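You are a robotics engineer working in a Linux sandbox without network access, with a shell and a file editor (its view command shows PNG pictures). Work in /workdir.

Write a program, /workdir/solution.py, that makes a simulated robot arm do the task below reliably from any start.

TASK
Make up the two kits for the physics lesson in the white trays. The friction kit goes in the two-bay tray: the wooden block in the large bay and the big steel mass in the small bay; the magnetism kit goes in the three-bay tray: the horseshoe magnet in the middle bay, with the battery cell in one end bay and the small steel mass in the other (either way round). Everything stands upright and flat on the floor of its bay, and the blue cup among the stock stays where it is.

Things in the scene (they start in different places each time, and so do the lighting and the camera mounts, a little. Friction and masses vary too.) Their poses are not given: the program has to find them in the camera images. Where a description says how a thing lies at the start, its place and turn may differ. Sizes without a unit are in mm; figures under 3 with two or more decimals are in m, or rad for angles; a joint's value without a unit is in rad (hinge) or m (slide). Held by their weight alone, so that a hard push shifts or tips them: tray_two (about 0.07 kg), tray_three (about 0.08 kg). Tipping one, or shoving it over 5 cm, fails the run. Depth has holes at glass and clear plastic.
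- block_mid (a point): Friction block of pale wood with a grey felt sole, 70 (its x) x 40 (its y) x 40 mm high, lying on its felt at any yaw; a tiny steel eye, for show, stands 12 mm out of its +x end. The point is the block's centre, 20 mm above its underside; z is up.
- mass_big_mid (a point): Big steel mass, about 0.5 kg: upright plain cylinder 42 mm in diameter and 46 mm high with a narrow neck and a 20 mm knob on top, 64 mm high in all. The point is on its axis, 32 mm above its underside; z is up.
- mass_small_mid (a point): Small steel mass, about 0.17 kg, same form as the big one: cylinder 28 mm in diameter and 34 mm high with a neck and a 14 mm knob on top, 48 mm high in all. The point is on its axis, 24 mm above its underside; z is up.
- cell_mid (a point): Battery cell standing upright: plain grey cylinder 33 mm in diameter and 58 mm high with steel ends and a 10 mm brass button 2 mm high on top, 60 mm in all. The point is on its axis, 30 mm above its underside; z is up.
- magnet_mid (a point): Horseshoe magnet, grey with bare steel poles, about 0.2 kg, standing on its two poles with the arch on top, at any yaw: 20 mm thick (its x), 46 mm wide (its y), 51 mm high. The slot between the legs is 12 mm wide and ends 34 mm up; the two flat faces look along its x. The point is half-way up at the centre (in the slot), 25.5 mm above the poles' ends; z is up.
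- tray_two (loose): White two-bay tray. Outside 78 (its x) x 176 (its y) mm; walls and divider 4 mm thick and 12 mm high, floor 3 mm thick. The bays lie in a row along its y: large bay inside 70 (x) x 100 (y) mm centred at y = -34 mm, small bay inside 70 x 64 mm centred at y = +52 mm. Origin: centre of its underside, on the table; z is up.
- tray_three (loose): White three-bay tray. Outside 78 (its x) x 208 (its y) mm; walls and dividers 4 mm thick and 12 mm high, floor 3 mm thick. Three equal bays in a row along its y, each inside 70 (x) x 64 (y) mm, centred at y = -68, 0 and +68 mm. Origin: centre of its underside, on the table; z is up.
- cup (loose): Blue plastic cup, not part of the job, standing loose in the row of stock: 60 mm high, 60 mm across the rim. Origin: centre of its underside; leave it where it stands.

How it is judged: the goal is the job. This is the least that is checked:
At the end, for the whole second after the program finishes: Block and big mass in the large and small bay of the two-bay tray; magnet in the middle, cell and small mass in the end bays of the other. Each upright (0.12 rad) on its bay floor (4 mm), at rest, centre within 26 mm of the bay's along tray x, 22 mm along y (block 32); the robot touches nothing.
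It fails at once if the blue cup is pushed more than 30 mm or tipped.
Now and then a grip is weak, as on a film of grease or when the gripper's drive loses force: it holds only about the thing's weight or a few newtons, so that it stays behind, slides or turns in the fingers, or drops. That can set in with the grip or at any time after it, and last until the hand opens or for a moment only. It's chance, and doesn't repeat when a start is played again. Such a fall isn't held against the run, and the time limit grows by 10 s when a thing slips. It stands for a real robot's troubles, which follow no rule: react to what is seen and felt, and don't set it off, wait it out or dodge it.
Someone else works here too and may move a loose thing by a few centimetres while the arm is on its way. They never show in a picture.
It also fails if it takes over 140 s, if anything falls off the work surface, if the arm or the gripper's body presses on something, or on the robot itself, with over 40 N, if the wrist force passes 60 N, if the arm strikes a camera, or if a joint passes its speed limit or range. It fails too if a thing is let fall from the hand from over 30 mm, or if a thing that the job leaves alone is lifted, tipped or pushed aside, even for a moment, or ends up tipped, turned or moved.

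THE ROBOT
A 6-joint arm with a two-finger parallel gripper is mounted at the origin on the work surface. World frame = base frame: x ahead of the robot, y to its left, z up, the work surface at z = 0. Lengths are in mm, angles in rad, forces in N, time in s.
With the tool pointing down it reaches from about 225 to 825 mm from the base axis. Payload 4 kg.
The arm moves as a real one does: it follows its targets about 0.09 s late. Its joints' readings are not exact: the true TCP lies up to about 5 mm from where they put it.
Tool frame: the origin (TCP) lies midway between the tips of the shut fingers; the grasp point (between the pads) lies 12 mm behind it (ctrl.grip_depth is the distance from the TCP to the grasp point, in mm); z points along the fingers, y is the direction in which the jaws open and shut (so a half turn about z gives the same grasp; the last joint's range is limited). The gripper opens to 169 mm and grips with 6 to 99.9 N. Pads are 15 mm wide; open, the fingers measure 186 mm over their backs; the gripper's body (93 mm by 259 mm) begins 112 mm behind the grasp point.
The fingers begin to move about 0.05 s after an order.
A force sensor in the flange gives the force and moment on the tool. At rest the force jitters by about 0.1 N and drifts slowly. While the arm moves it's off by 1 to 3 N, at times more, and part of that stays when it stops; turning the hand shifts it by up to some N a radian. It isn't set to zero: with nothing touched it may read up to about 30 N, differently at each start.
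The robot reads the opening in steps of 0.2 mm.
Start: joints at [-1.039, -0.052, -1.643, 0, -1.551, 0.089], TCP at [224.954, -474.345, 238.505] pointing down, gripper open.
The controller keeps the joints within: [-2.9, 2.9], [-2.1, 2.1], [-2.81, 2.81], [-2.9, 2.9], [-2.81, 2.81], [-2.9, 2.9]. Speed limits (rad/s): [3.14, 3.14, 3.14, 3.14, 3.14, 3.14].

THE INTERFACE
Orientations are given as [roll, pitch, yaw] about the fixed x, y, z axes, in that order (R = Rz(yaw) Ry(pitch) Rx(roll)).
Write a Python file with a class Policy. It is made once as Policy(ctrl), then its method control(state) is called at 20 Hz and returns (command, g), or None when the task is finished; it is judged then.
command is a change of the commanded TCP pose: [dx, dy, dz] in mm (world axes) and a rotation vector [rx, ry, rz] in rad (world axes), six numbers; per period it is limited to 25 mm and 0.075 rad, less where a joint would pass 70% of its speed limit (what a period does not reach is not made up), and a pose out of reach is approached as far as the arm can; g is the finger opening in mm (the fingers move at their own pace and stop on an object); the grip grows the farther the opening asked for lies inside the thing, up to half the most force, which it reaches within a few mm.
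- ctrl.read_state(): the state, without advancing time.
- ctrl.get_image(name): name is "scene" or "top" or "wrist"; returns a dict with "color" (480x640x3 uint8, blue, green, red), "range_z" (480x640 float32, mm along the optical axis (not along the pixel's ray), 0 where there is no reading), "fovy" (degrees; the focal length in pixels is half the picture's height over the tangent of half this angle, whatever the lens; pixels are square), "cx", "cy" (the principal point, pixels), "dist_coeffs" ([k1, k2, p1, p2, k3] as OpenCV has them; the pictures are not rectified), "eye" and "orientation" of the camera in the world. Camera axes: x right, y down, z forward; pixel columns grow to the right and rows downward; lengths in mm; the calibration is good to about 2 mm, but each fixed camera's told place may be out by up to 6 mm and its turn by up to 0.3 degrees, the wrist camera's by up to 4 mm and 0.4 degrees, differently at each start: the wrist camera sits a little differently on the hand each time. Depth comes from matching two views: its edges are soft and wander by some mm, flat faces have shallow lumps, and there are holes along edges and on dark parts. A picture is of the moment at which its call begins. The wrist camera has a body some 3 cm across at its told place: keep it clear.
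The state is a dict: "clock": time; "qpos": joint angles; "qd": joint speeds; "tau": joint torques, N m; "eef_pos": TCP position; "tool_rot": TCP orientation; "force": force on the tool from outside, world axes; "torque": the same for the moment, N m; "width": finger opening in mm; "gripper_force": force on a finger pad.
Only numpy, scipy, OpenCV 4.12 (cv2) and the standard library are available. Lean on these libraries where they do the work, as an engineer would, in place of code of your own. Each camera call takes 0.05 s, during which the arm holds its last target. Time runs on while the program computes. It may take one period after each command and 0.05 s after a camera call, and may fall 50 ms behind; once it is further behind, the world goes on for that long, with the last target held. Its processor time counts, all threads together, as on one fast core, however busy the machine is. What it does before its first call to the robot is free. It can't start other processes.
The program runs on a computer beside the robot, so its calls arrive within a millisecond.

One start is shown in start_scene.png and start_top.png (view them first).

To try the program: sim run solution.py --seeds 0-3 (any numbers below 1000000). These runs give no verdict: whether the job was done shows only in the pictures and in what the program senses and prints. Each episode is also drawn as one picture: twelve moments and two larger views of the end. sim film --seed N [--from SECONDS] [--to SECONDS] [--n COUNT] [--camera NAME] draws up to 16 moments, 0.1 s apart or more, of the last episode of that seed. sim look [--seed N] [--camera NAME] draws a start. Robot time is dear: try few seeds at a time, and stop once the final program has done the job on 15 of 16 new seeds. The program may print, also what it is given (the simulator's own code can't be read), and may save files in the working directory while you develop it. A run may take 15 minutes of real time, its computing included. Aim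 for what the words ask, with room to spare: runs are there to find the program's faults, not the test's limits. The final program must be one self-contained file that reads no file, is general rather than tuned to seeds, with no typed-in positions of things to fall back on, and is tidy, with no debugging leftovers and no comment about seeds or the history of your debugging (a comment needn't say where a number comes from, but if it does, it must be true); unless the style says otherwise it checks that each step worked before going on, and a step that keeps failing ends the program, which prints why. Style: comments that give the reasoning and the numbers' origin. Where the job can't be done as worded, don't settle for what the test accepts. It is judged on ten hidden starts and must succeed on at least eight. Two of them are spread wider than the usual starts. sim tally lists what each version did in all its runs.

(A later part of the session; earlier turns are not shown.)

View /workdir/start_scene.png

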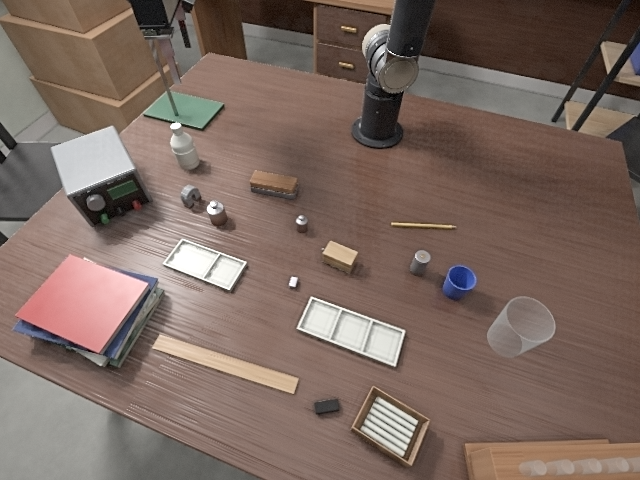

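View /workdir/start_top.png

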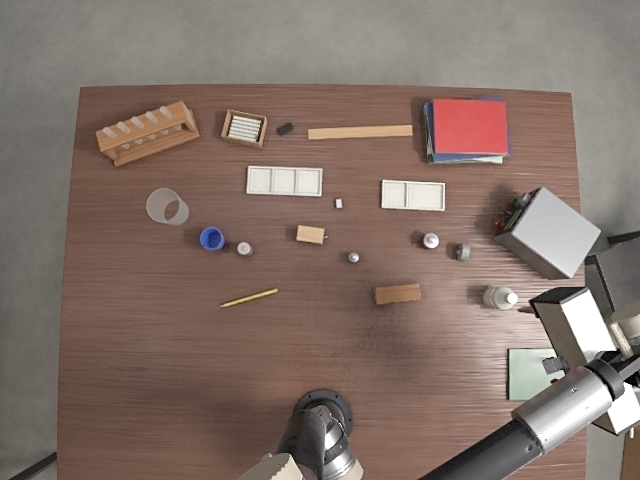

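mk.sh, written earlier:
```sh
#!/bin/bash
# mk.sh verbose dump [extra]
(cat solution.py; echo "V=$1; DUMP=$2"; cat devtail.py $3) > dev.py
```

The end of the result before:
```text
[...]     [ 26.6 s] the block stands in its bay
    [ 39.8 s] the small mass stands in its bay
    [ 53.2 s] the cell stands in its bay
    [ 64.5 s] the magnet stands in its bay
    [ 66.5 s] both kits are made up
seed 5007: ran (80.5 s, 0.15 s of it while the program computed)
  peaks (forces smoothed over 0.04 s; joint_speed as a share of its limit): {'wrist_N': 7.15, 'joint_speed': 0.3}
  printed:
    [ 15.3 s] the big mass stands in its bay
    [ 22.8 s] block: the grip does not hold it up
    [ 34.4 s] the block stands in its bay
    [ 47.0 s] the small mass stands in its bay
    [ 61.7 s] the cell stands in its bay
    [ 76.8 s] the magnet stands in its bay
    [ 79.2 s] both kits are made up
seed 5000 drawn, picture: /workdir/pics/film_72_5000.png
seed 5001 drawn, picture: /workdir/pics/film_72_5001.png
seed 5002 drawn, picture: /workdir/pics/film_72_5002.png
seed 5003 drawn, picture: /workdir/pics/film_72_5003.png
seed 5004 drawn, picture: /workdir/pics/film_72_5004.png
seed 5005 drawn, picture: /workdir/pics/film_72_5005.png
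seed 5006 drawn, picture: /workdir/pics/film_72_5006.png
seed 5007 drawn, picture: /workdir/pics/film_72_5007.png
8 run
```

```bash
cd /workdir; sim run solution.py --seeds 5008-5015; sim tally | tail -15
cat > e.py <<'E'
import cv2,glob,numpy as np
for n,a in enumerate((5000,5004,5008,5012)):
    rows=[]
    for s in range(a,a+4):
        i=cv2.imread(glob.glob(f'pics/film_*_{s}.png')[0])
        start=cv2.resize(i[:225,:300],(440,330)); end=cv2.resize(i[450:675,900:],(440,330))
        r=np.hstack([start,end,i[675:1005,:600],i[735:1065,700:1120]]);cv2.putText(r,str(s),(5,320),0,.8,(0,255,255),2);rows.append(r)
    cv2.imwrite(f'e{n}.png',np.vstack(rows))
E
python3 e.py
```

View /workdir/e0.png

View /workdir/e1.png

View /workdir/e2.png

View /workdir/e3.png

```text
seed 5008: ran (82.69 s, 0.19 s of it while the program computed)
  peaks (forces smoothed over 0.04 s; joint_speed as a share of its limit): {'wrist_N': 6.51, 'joint_speed': 0.35}
  printed:
    [ 17.7 s] the big mass stands in its bay
    [ 30.9 s] the block stands in its bay
    [ 39.6 s] small mass: it slipped; put down to be gripped afresh
    [ 53.7 s] the small mass stands in its bay
    [ 66.0 s] the cell stands in its bay
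    [ 79.0 s] the magnet stands in its bay
    [ 81.3 s] both kits are made up
seed 5009: ran (74.16 s, 0.11 s of it while the program computed)
  peaks (forces smoothed over 0.04 s; joint_speed as a share of its limit): {'wrist_N': 7.62, 'joint_speed': 0.3}; upsets: ['block was moved 29 mm at 4.6 s']
  printed:
    [ 16.8 s] the big mass stands in its bay
    [ 32.5 s] the block stands in its bay
    [ 45.6 s] the small mass stands in its bay
    [ 57.7 s] the cell stands in its bay
    [ 70.8 s] the magnet stands in its bay
    [ 72.8 s] both kits are made up
seed 5010: ran (68.85 s, 0.15 s of it while the program computed)
  peaks (forces smoothed over 0.04 s; joint_speed as a share of its limit): {'wrist_N': 8.22, 'joint_speed': 0.3}; upsets: ['block was moved 34 mm at 1.4 s']
  printed:
    [ 15.4 s] the big mass stands in its bay
    [ 28.5 s] the block stands in its bay
    [ 41.5 s] the small mass stands in its bay
    [ 53.5 s] the cell stands in its bay
    [ 65.4 s] the magnet stands in its bay
    [ 67.5 s] both kits are made up
seed 5011: ran (76.53 s, 0.17 s of it while the program computed)
  peaks (forces smoothed over 0.04 s; joint_speed as a share of its limit): {'wrist_N': 6.9, 'joint_speed': 0.34}
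  printed:
    [ 19.6 s] the big mass stands in its bay
    [ 34.8 s] the block stands in its bay
    [ 48.8 s] the small mass stands in its bay
    [ 61.3 s] the cell stands in its bay
    [ 72.9 s] the magnet stands in its bay
    [ 75.2 s] both kits are made up
seed 5012: ran (72.76 s, 0.21 s of it while the program computed)
  peaks (forces smoothed over 0.04 s; joint_speed as a share of its limit): {'wrist_N': 7.7, 'joint_speed': 0.38}
  printed:
    [ 15.8 s] the big mass stands in its bay
    [ 29.8 s] the block stands in its bay
    [ 41.9 s] the small mass stands in its bay
    [ 53.1 s] the cell stands in its bay
    [ 67.5 s] the magnet stands in its bay
    [ 71.4 s] both kits are made up
seed 5013: ran (96.64 s, 0.24 s of it while the program computed)
  peaks (forces smoothed over 0.04 s; joint_speed as a share of its limit): {'wrist_N': 8.82, 'joint_speed': 0.31}; upsets: ['block was moved 25 mm at 3.7 s']
  printed:
    [ 16.0 s] the big mass stands in its bay
    [ 28.2 s] the block stands in its bay
    [ 36.4 s] small mass: the grip does not hold it up
    [ 48.7 s] the small mass stands in its bay
    [ 55.9 s] cell: the grip does not hold it up
    [ 63.0 s] cell: the grip does not hold it up
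    [ 77.2 s] the cell stands in its bay
    [ 93.0 s] the magnet stands in its bay
    [ 95.3 s] both kits are made up
seed 5014: ran (70.48 s, 0.18 s of it while the program computed)
  peaks (forces smoothed over 0.04 s; joint_speed as a share of its limit): {'wrist_N': 6.75, 'joint_speed': 0.52}
  printed:
    [ 17.0 s] the big mass stands in its bay
    [ 31.9 s] the block stands in its bay
    [ 43.5 s] the small mass stands in its bay
    [ 54.2 s] the cell stands in its bay
    [ 66.9 s] the magnet stands in its bay
    [ 69.1 s] both kits are made up
seed 5015: ran (74.84 s, 0.24 s of it while the program computed)
  peaks (forces smoothed over 0.04 s; joint_speed as a share of its limit): {'wrist_N': 8.64, 'joint_speed': 0.31}; upsets: ['block was moved 31 mm at 1.9 s']
  printed:
    [ 17.0 s] the big mass stands in its bay
    [ 31.3 s] the block stands in its bay
    [ 45.1 s] the small mass stands in its bay
    [ 59.2 s] the cell stands in its bay
    [ 71.3 s] the magnet stands in its bay
    [ 73.5 s] both kits are made up
seed 5008 drawn, picture: /workdir/pics/film_80_5008.png
seed 5009 drawn, picture: /workdir/pics/film_80_5009.png
seed 5010 drawn, picture: /workdir/pics/film_80_5010.png
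seed 5011 drawn, picture: /workdir/pics/film_80_5011.png
seed 5012 drawn, picture: /workdir/pics/film_80_5012.png
seed 5013 drawn, picture: /workdir/pics/film_80_5013.png
seed 5014 drawn, picture: /workdir/pics/film_80_5014.png
seed 5015 drawn, picture: /workdir/pics/film_80_5015.png
8 run
versions 1-4: 7 runs
version 5, dev.py: 1 runs, on seeds 5; peak wrist force 11 N, highest fall 1 mm, largest shift of a thing to be left alone 0 mm
version 6, probe.py: 30 runs, on seeds 100-129; peak wrist force 0 N, highest fall 0 mm, largest shift of a thing to be left alone 0 mm
version 7, dev_t.py: 1 runs, on seeds 6; peak wrist force 7 N, highest fall 0 mm, largest shift of a thing to be left alone 0 mm
version 8, dev_d.py: 2 runs, on seeds 7-8; peak wrist force 27 N, highest fall 41 mm, largest shift of a thing to be left alone 0 mm
version 9, dev_t.py: 2 runs, on seeds 9-10; peak wrist force 14 N, highest fall 16 mm, largest shift of a thing to be left alone 0 mm
version 10, dev_d.py: 2 runs, on seeds 7,11; peak wrist force 9 N, highest fall 34 mm, largest shift of a thing to be left alone 0 mm
version 11, dev_d.py: 4 runs, on seeds 7,11-13; peak wrist force 13 N, highest fall 11 mm, largest shift of a thing to be left alone 0 mm
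version 12, dev.py: 8 runs, on seeds 20-27; peak wrist force 8 N, highest fall 0 mm, largest shift of a thing to be left alone 0 mm
version 13, dev_t.py: 1 runs, on seeds 30; peak wrist force 6 N, highest fall 0 mm, largest shift of a thing to be left alone 0 mm
version 14, dev_d.py: 2 runs, on seeds 7,31; peak wrist force 12 N, highest fall 5 mm, largest shift of a thing to be left alone 9 mm
version 15, dev.py: 4 runs, on seeds 105,114-115,117; peak wrist force 8 N, highest fall 0 mm, largest shift of a thing to be left alone 0 mm
version 16, solution.py as it stands: 16 runs, on seeds 5000-5015; peak wrist force 9 N, highest fall 0 mm, largest shift of a thing to be left alone 0 mm
```

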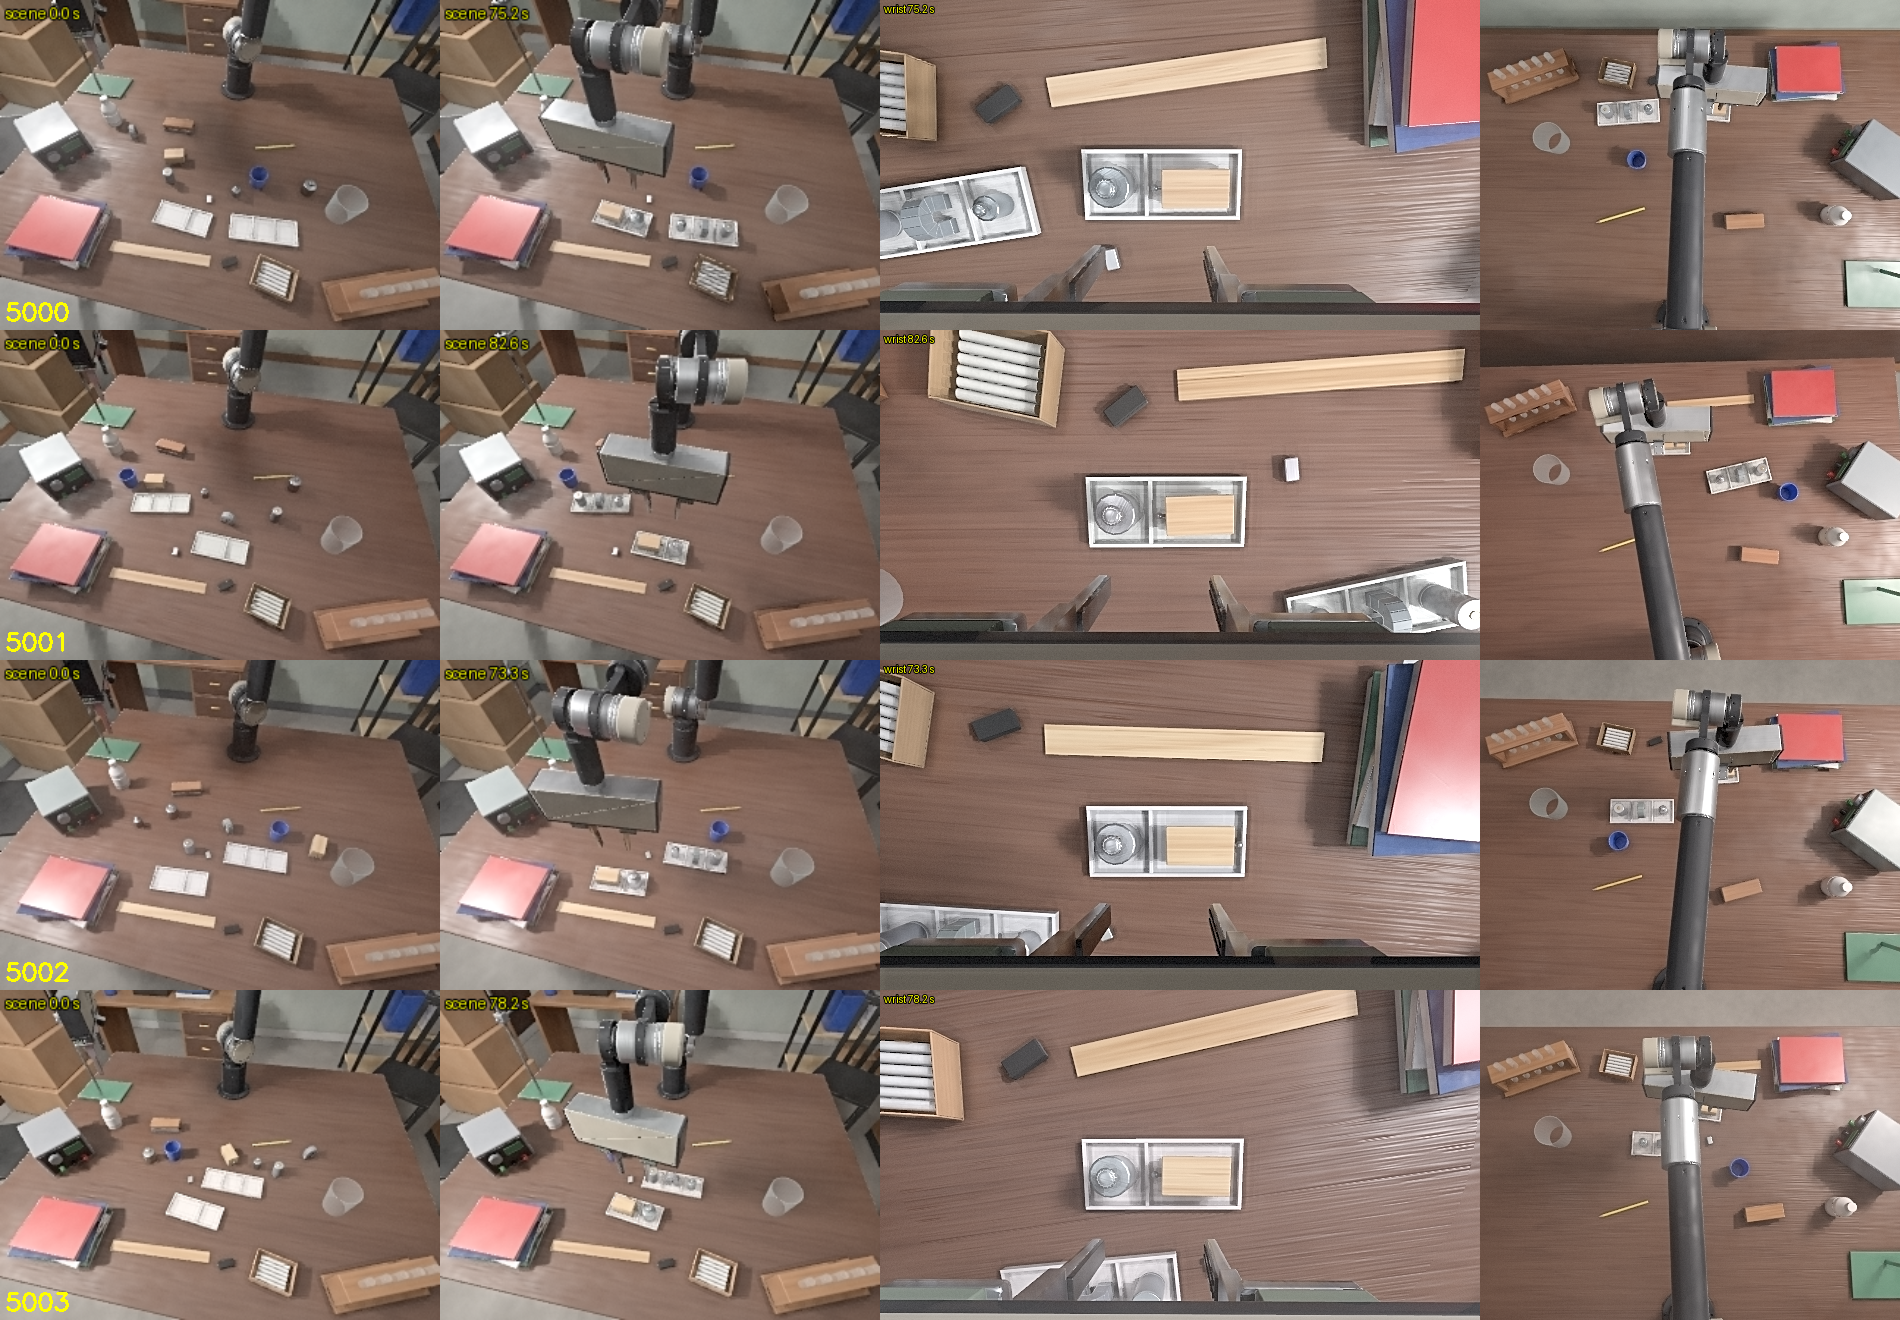

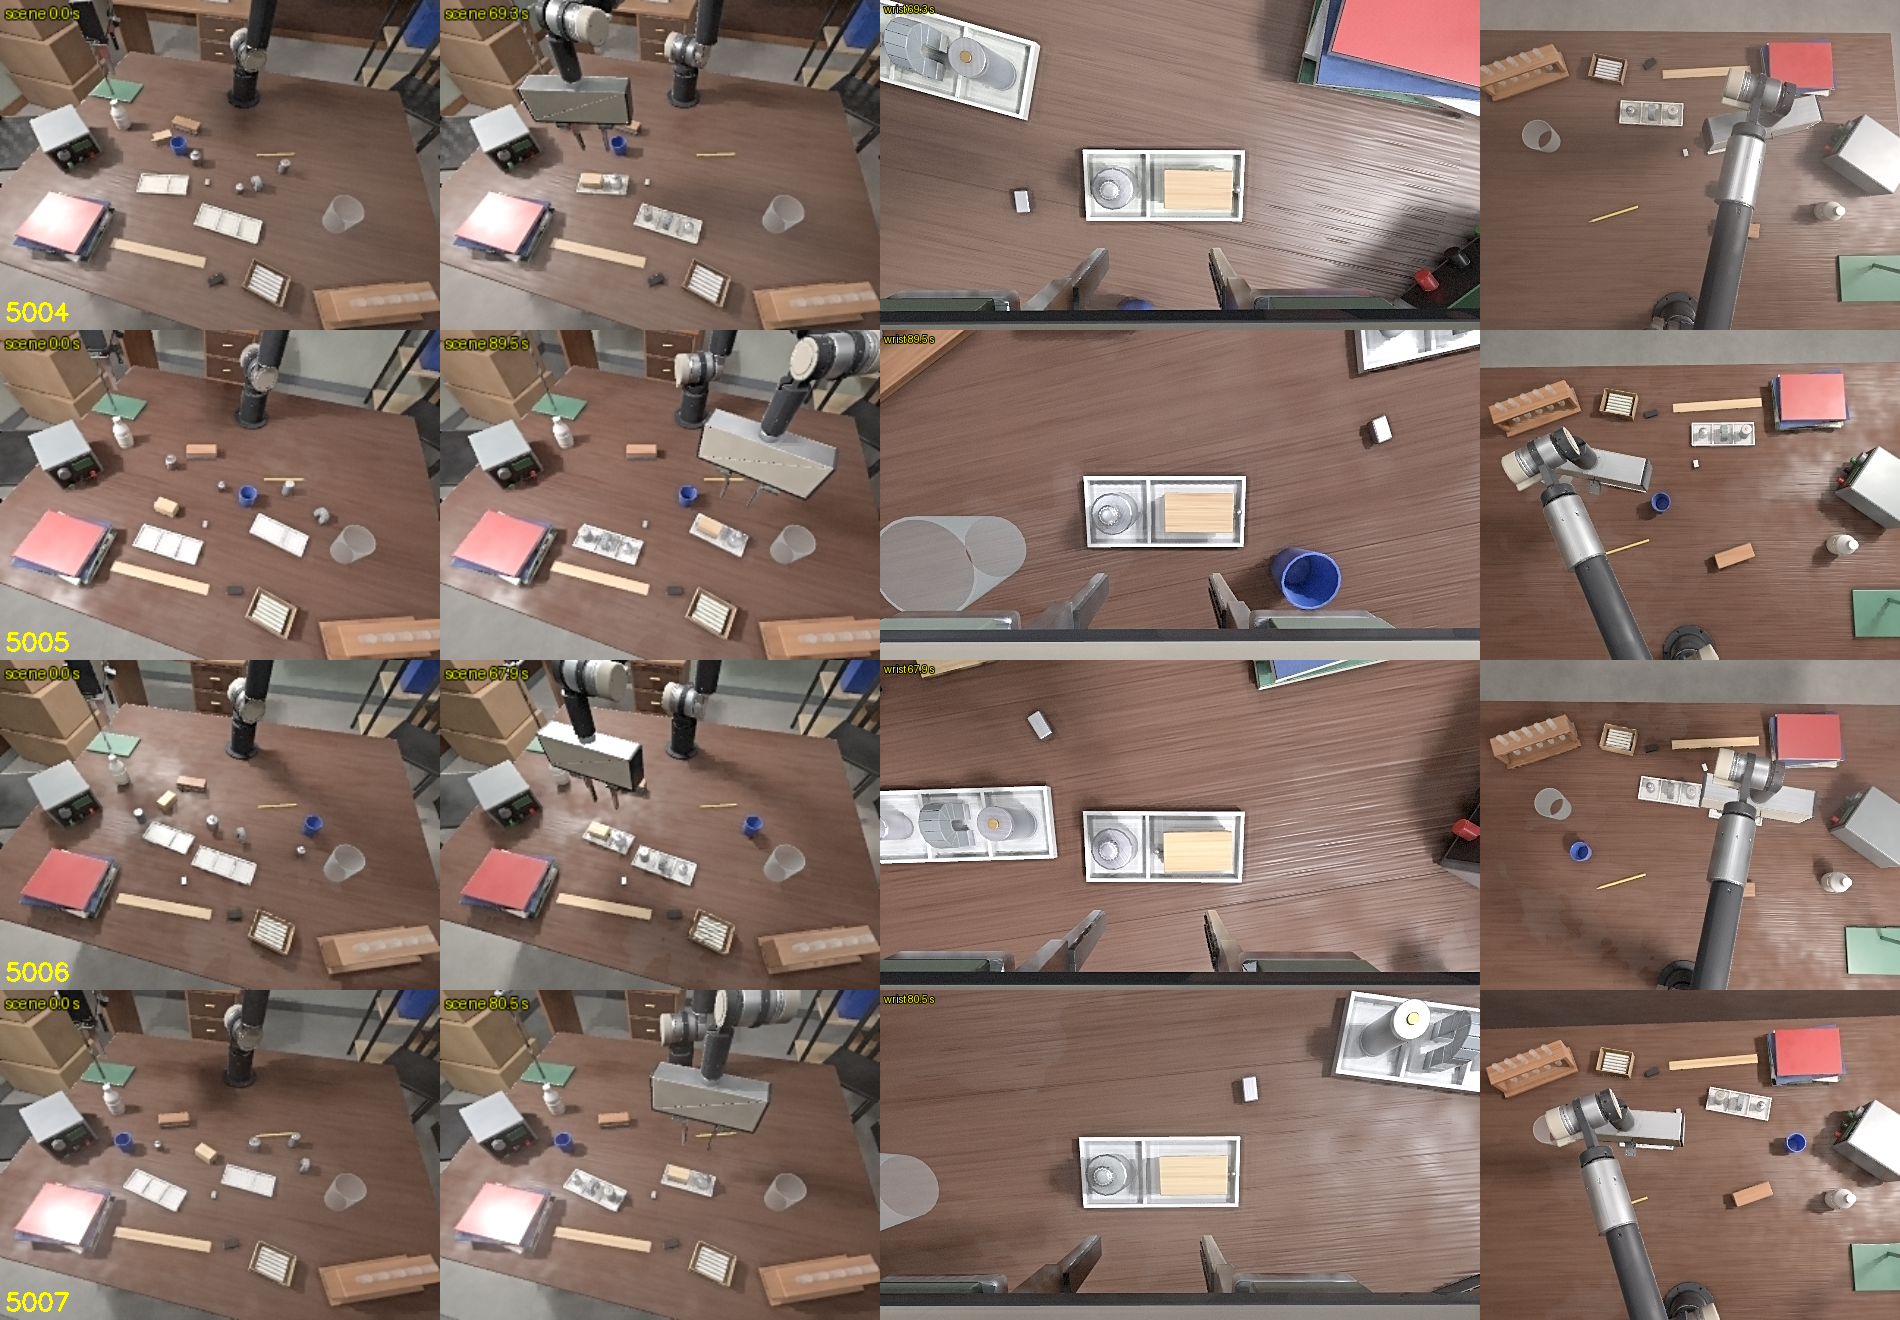

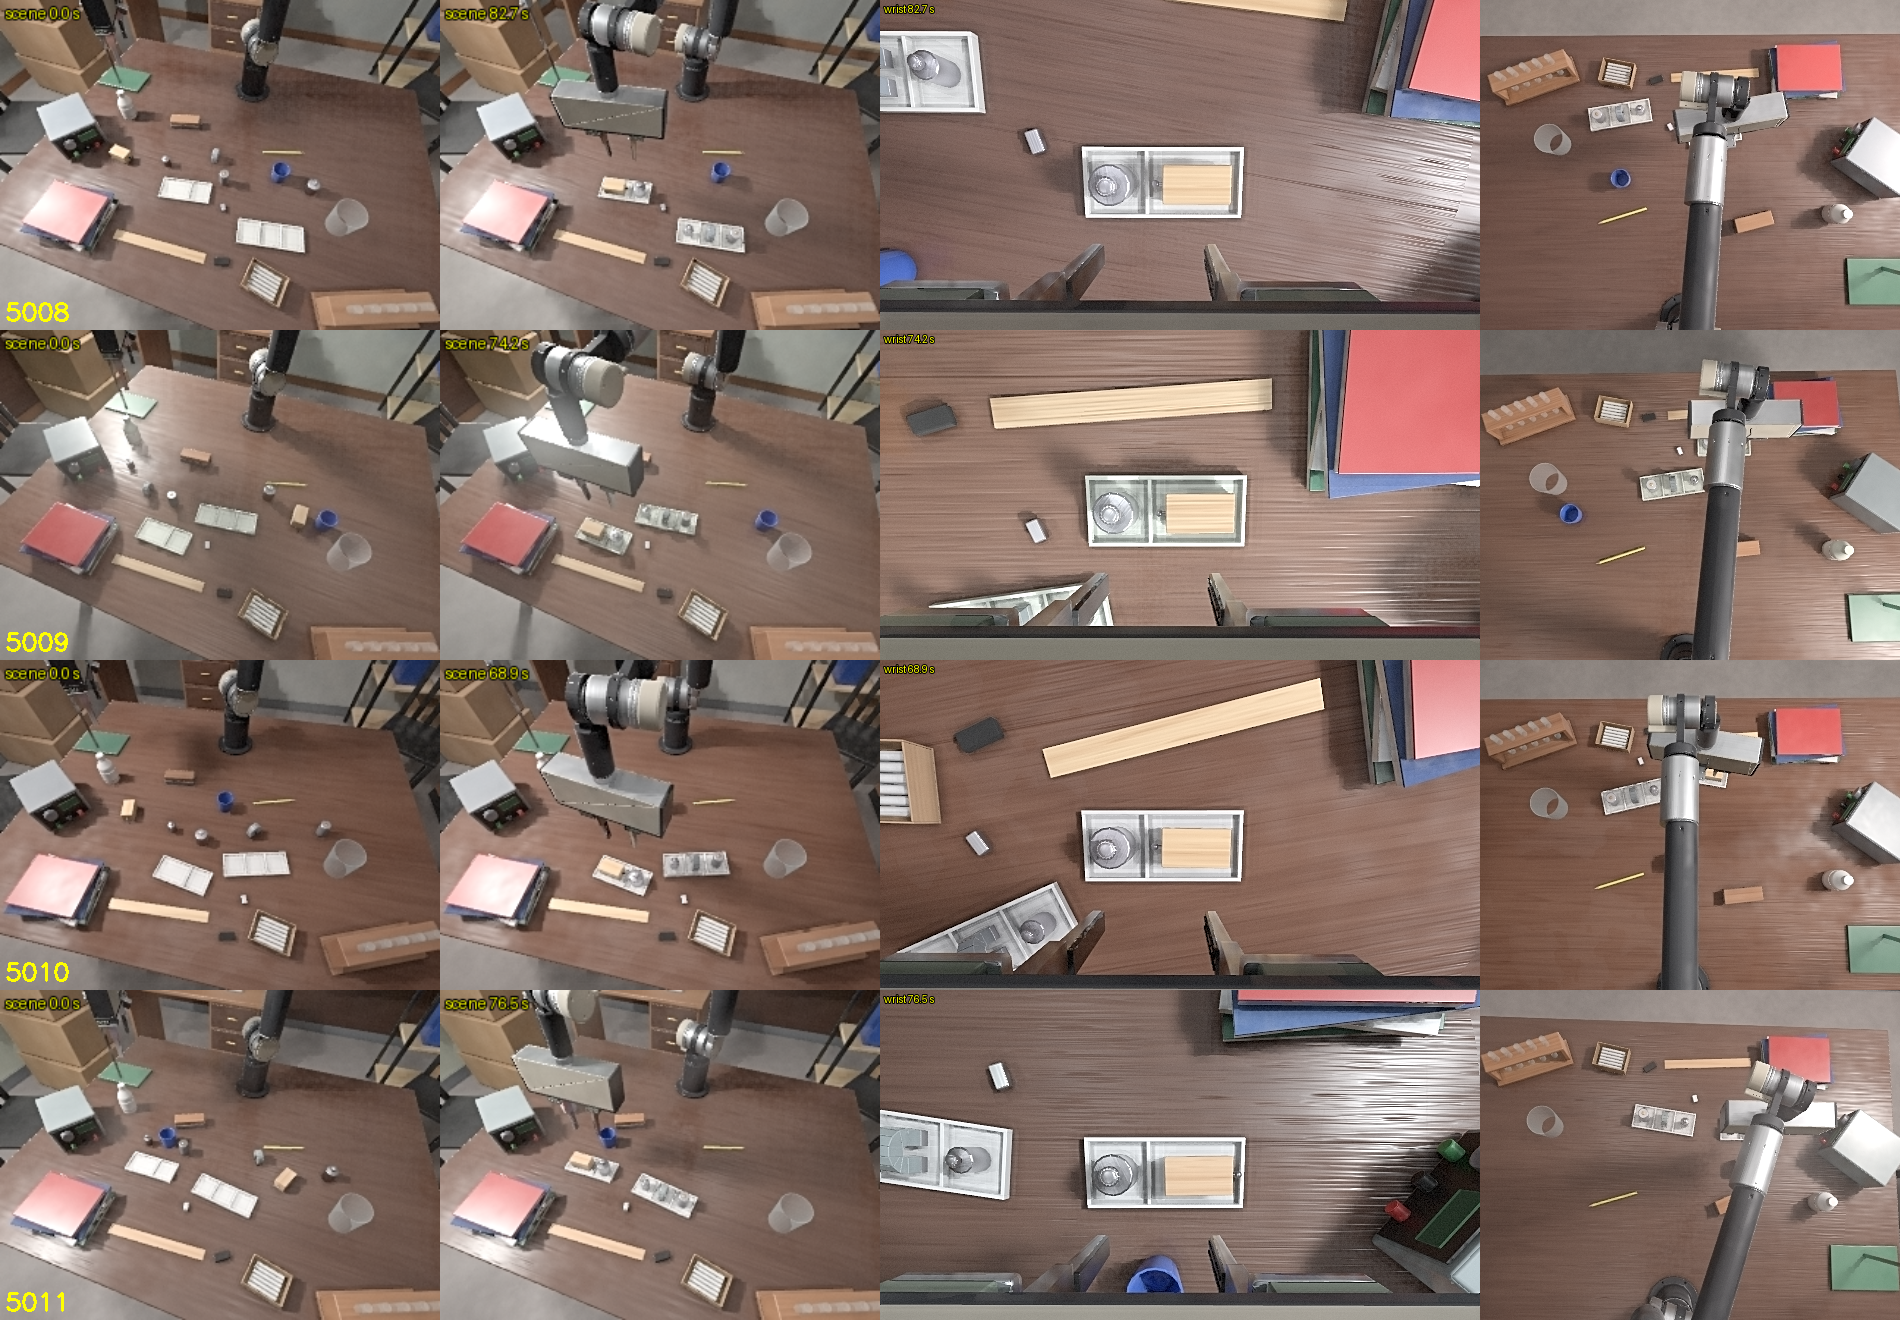

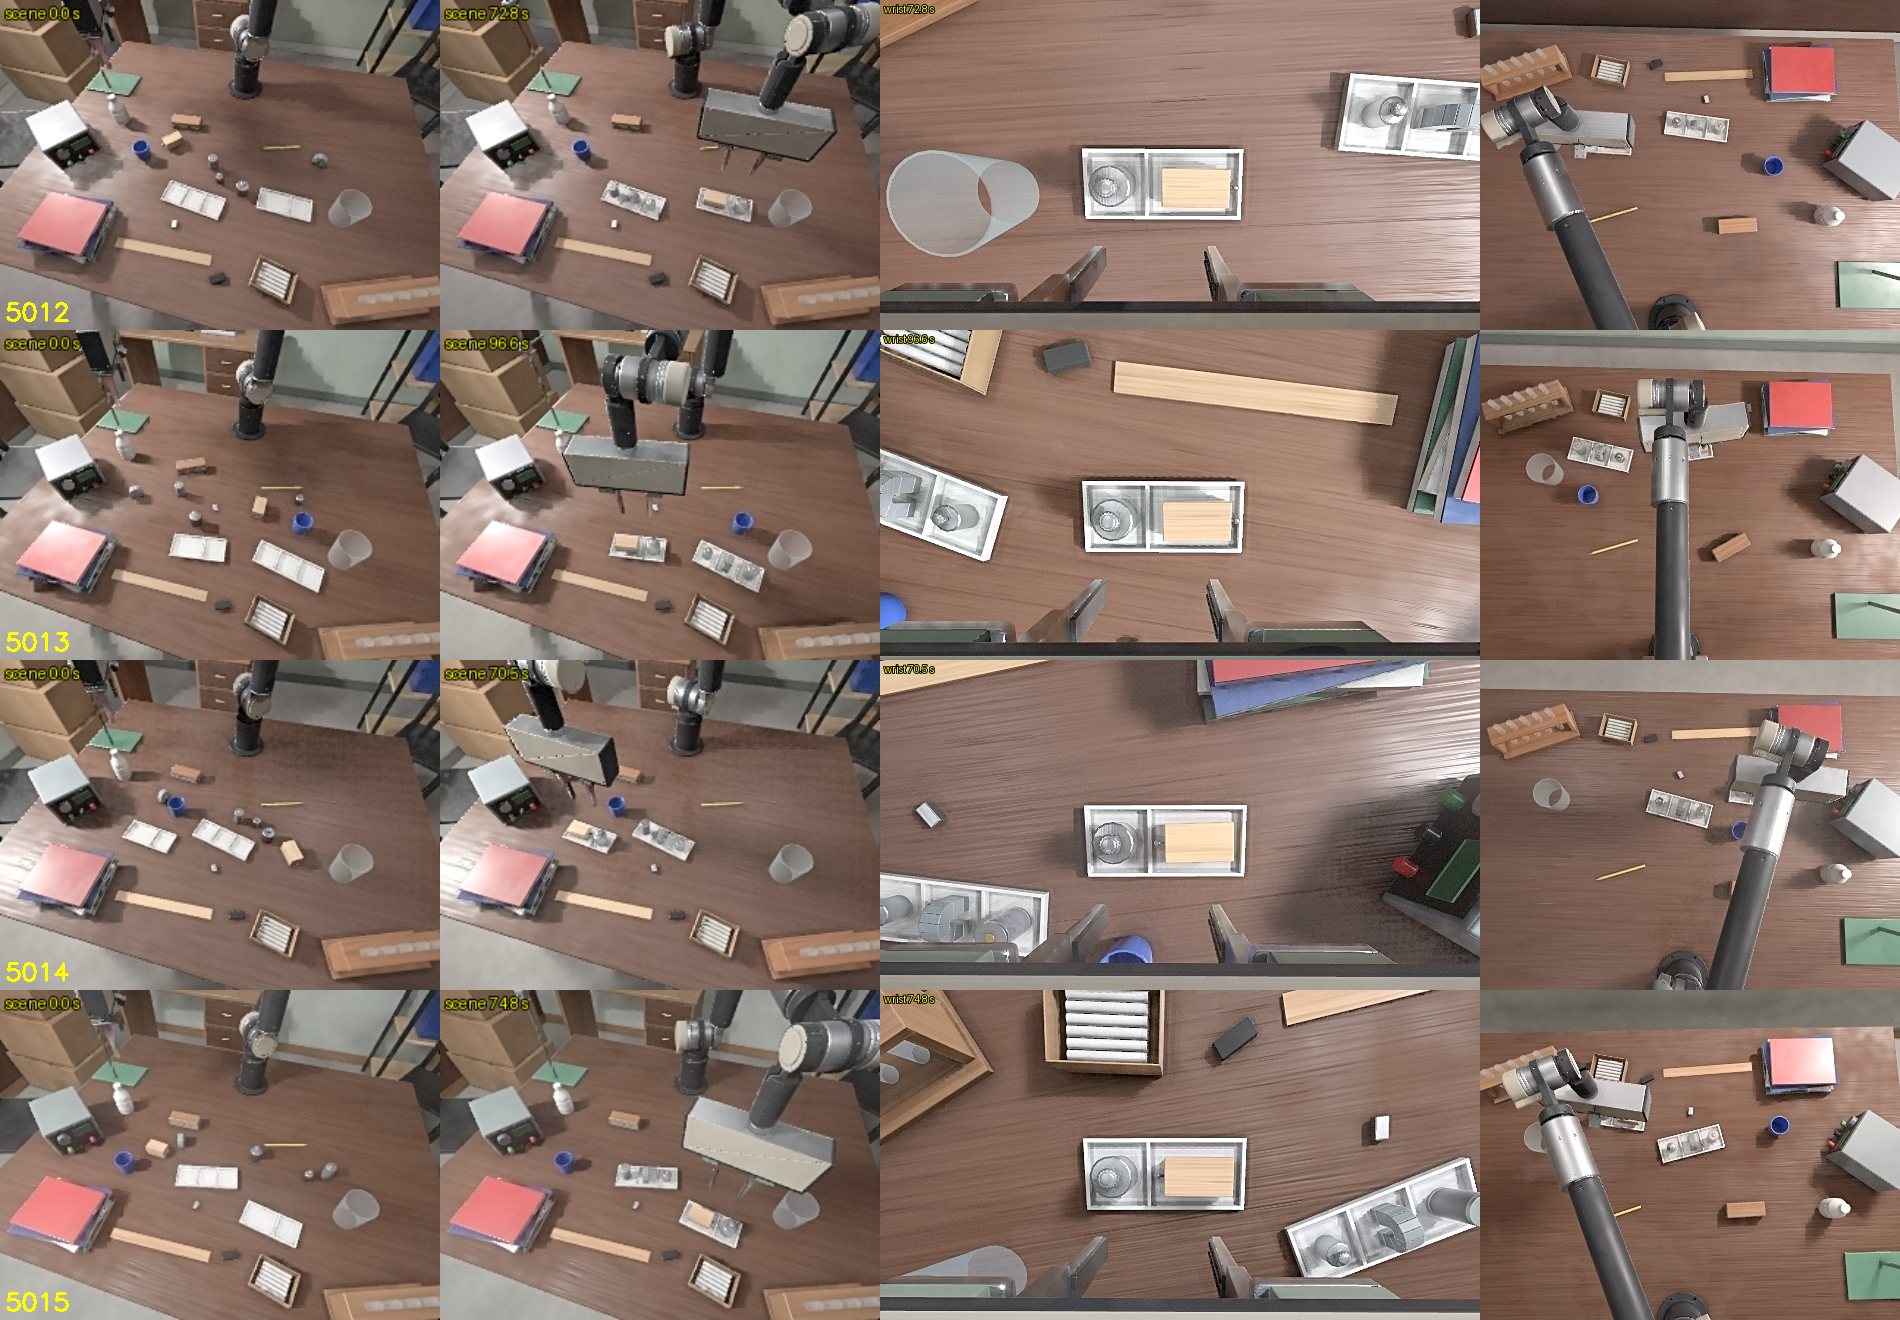

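```bash
cd /workdir; rm -rf d __pycache__ a.py e.py e?.png m*.png off*.py dev*.py drop.py topple.py probe.py mk.sh t.py u.py v.py; ls; sim tally | tail -1
```

```text
pics
solution.py
start_scene.png
start_top.png
version 16, solution.py as it stands: 16 runs, on seeds 5000-5015; peak wrist force 9 N, highest fall 0 mm, largest shift of a thing to be left alone 0 mm
```

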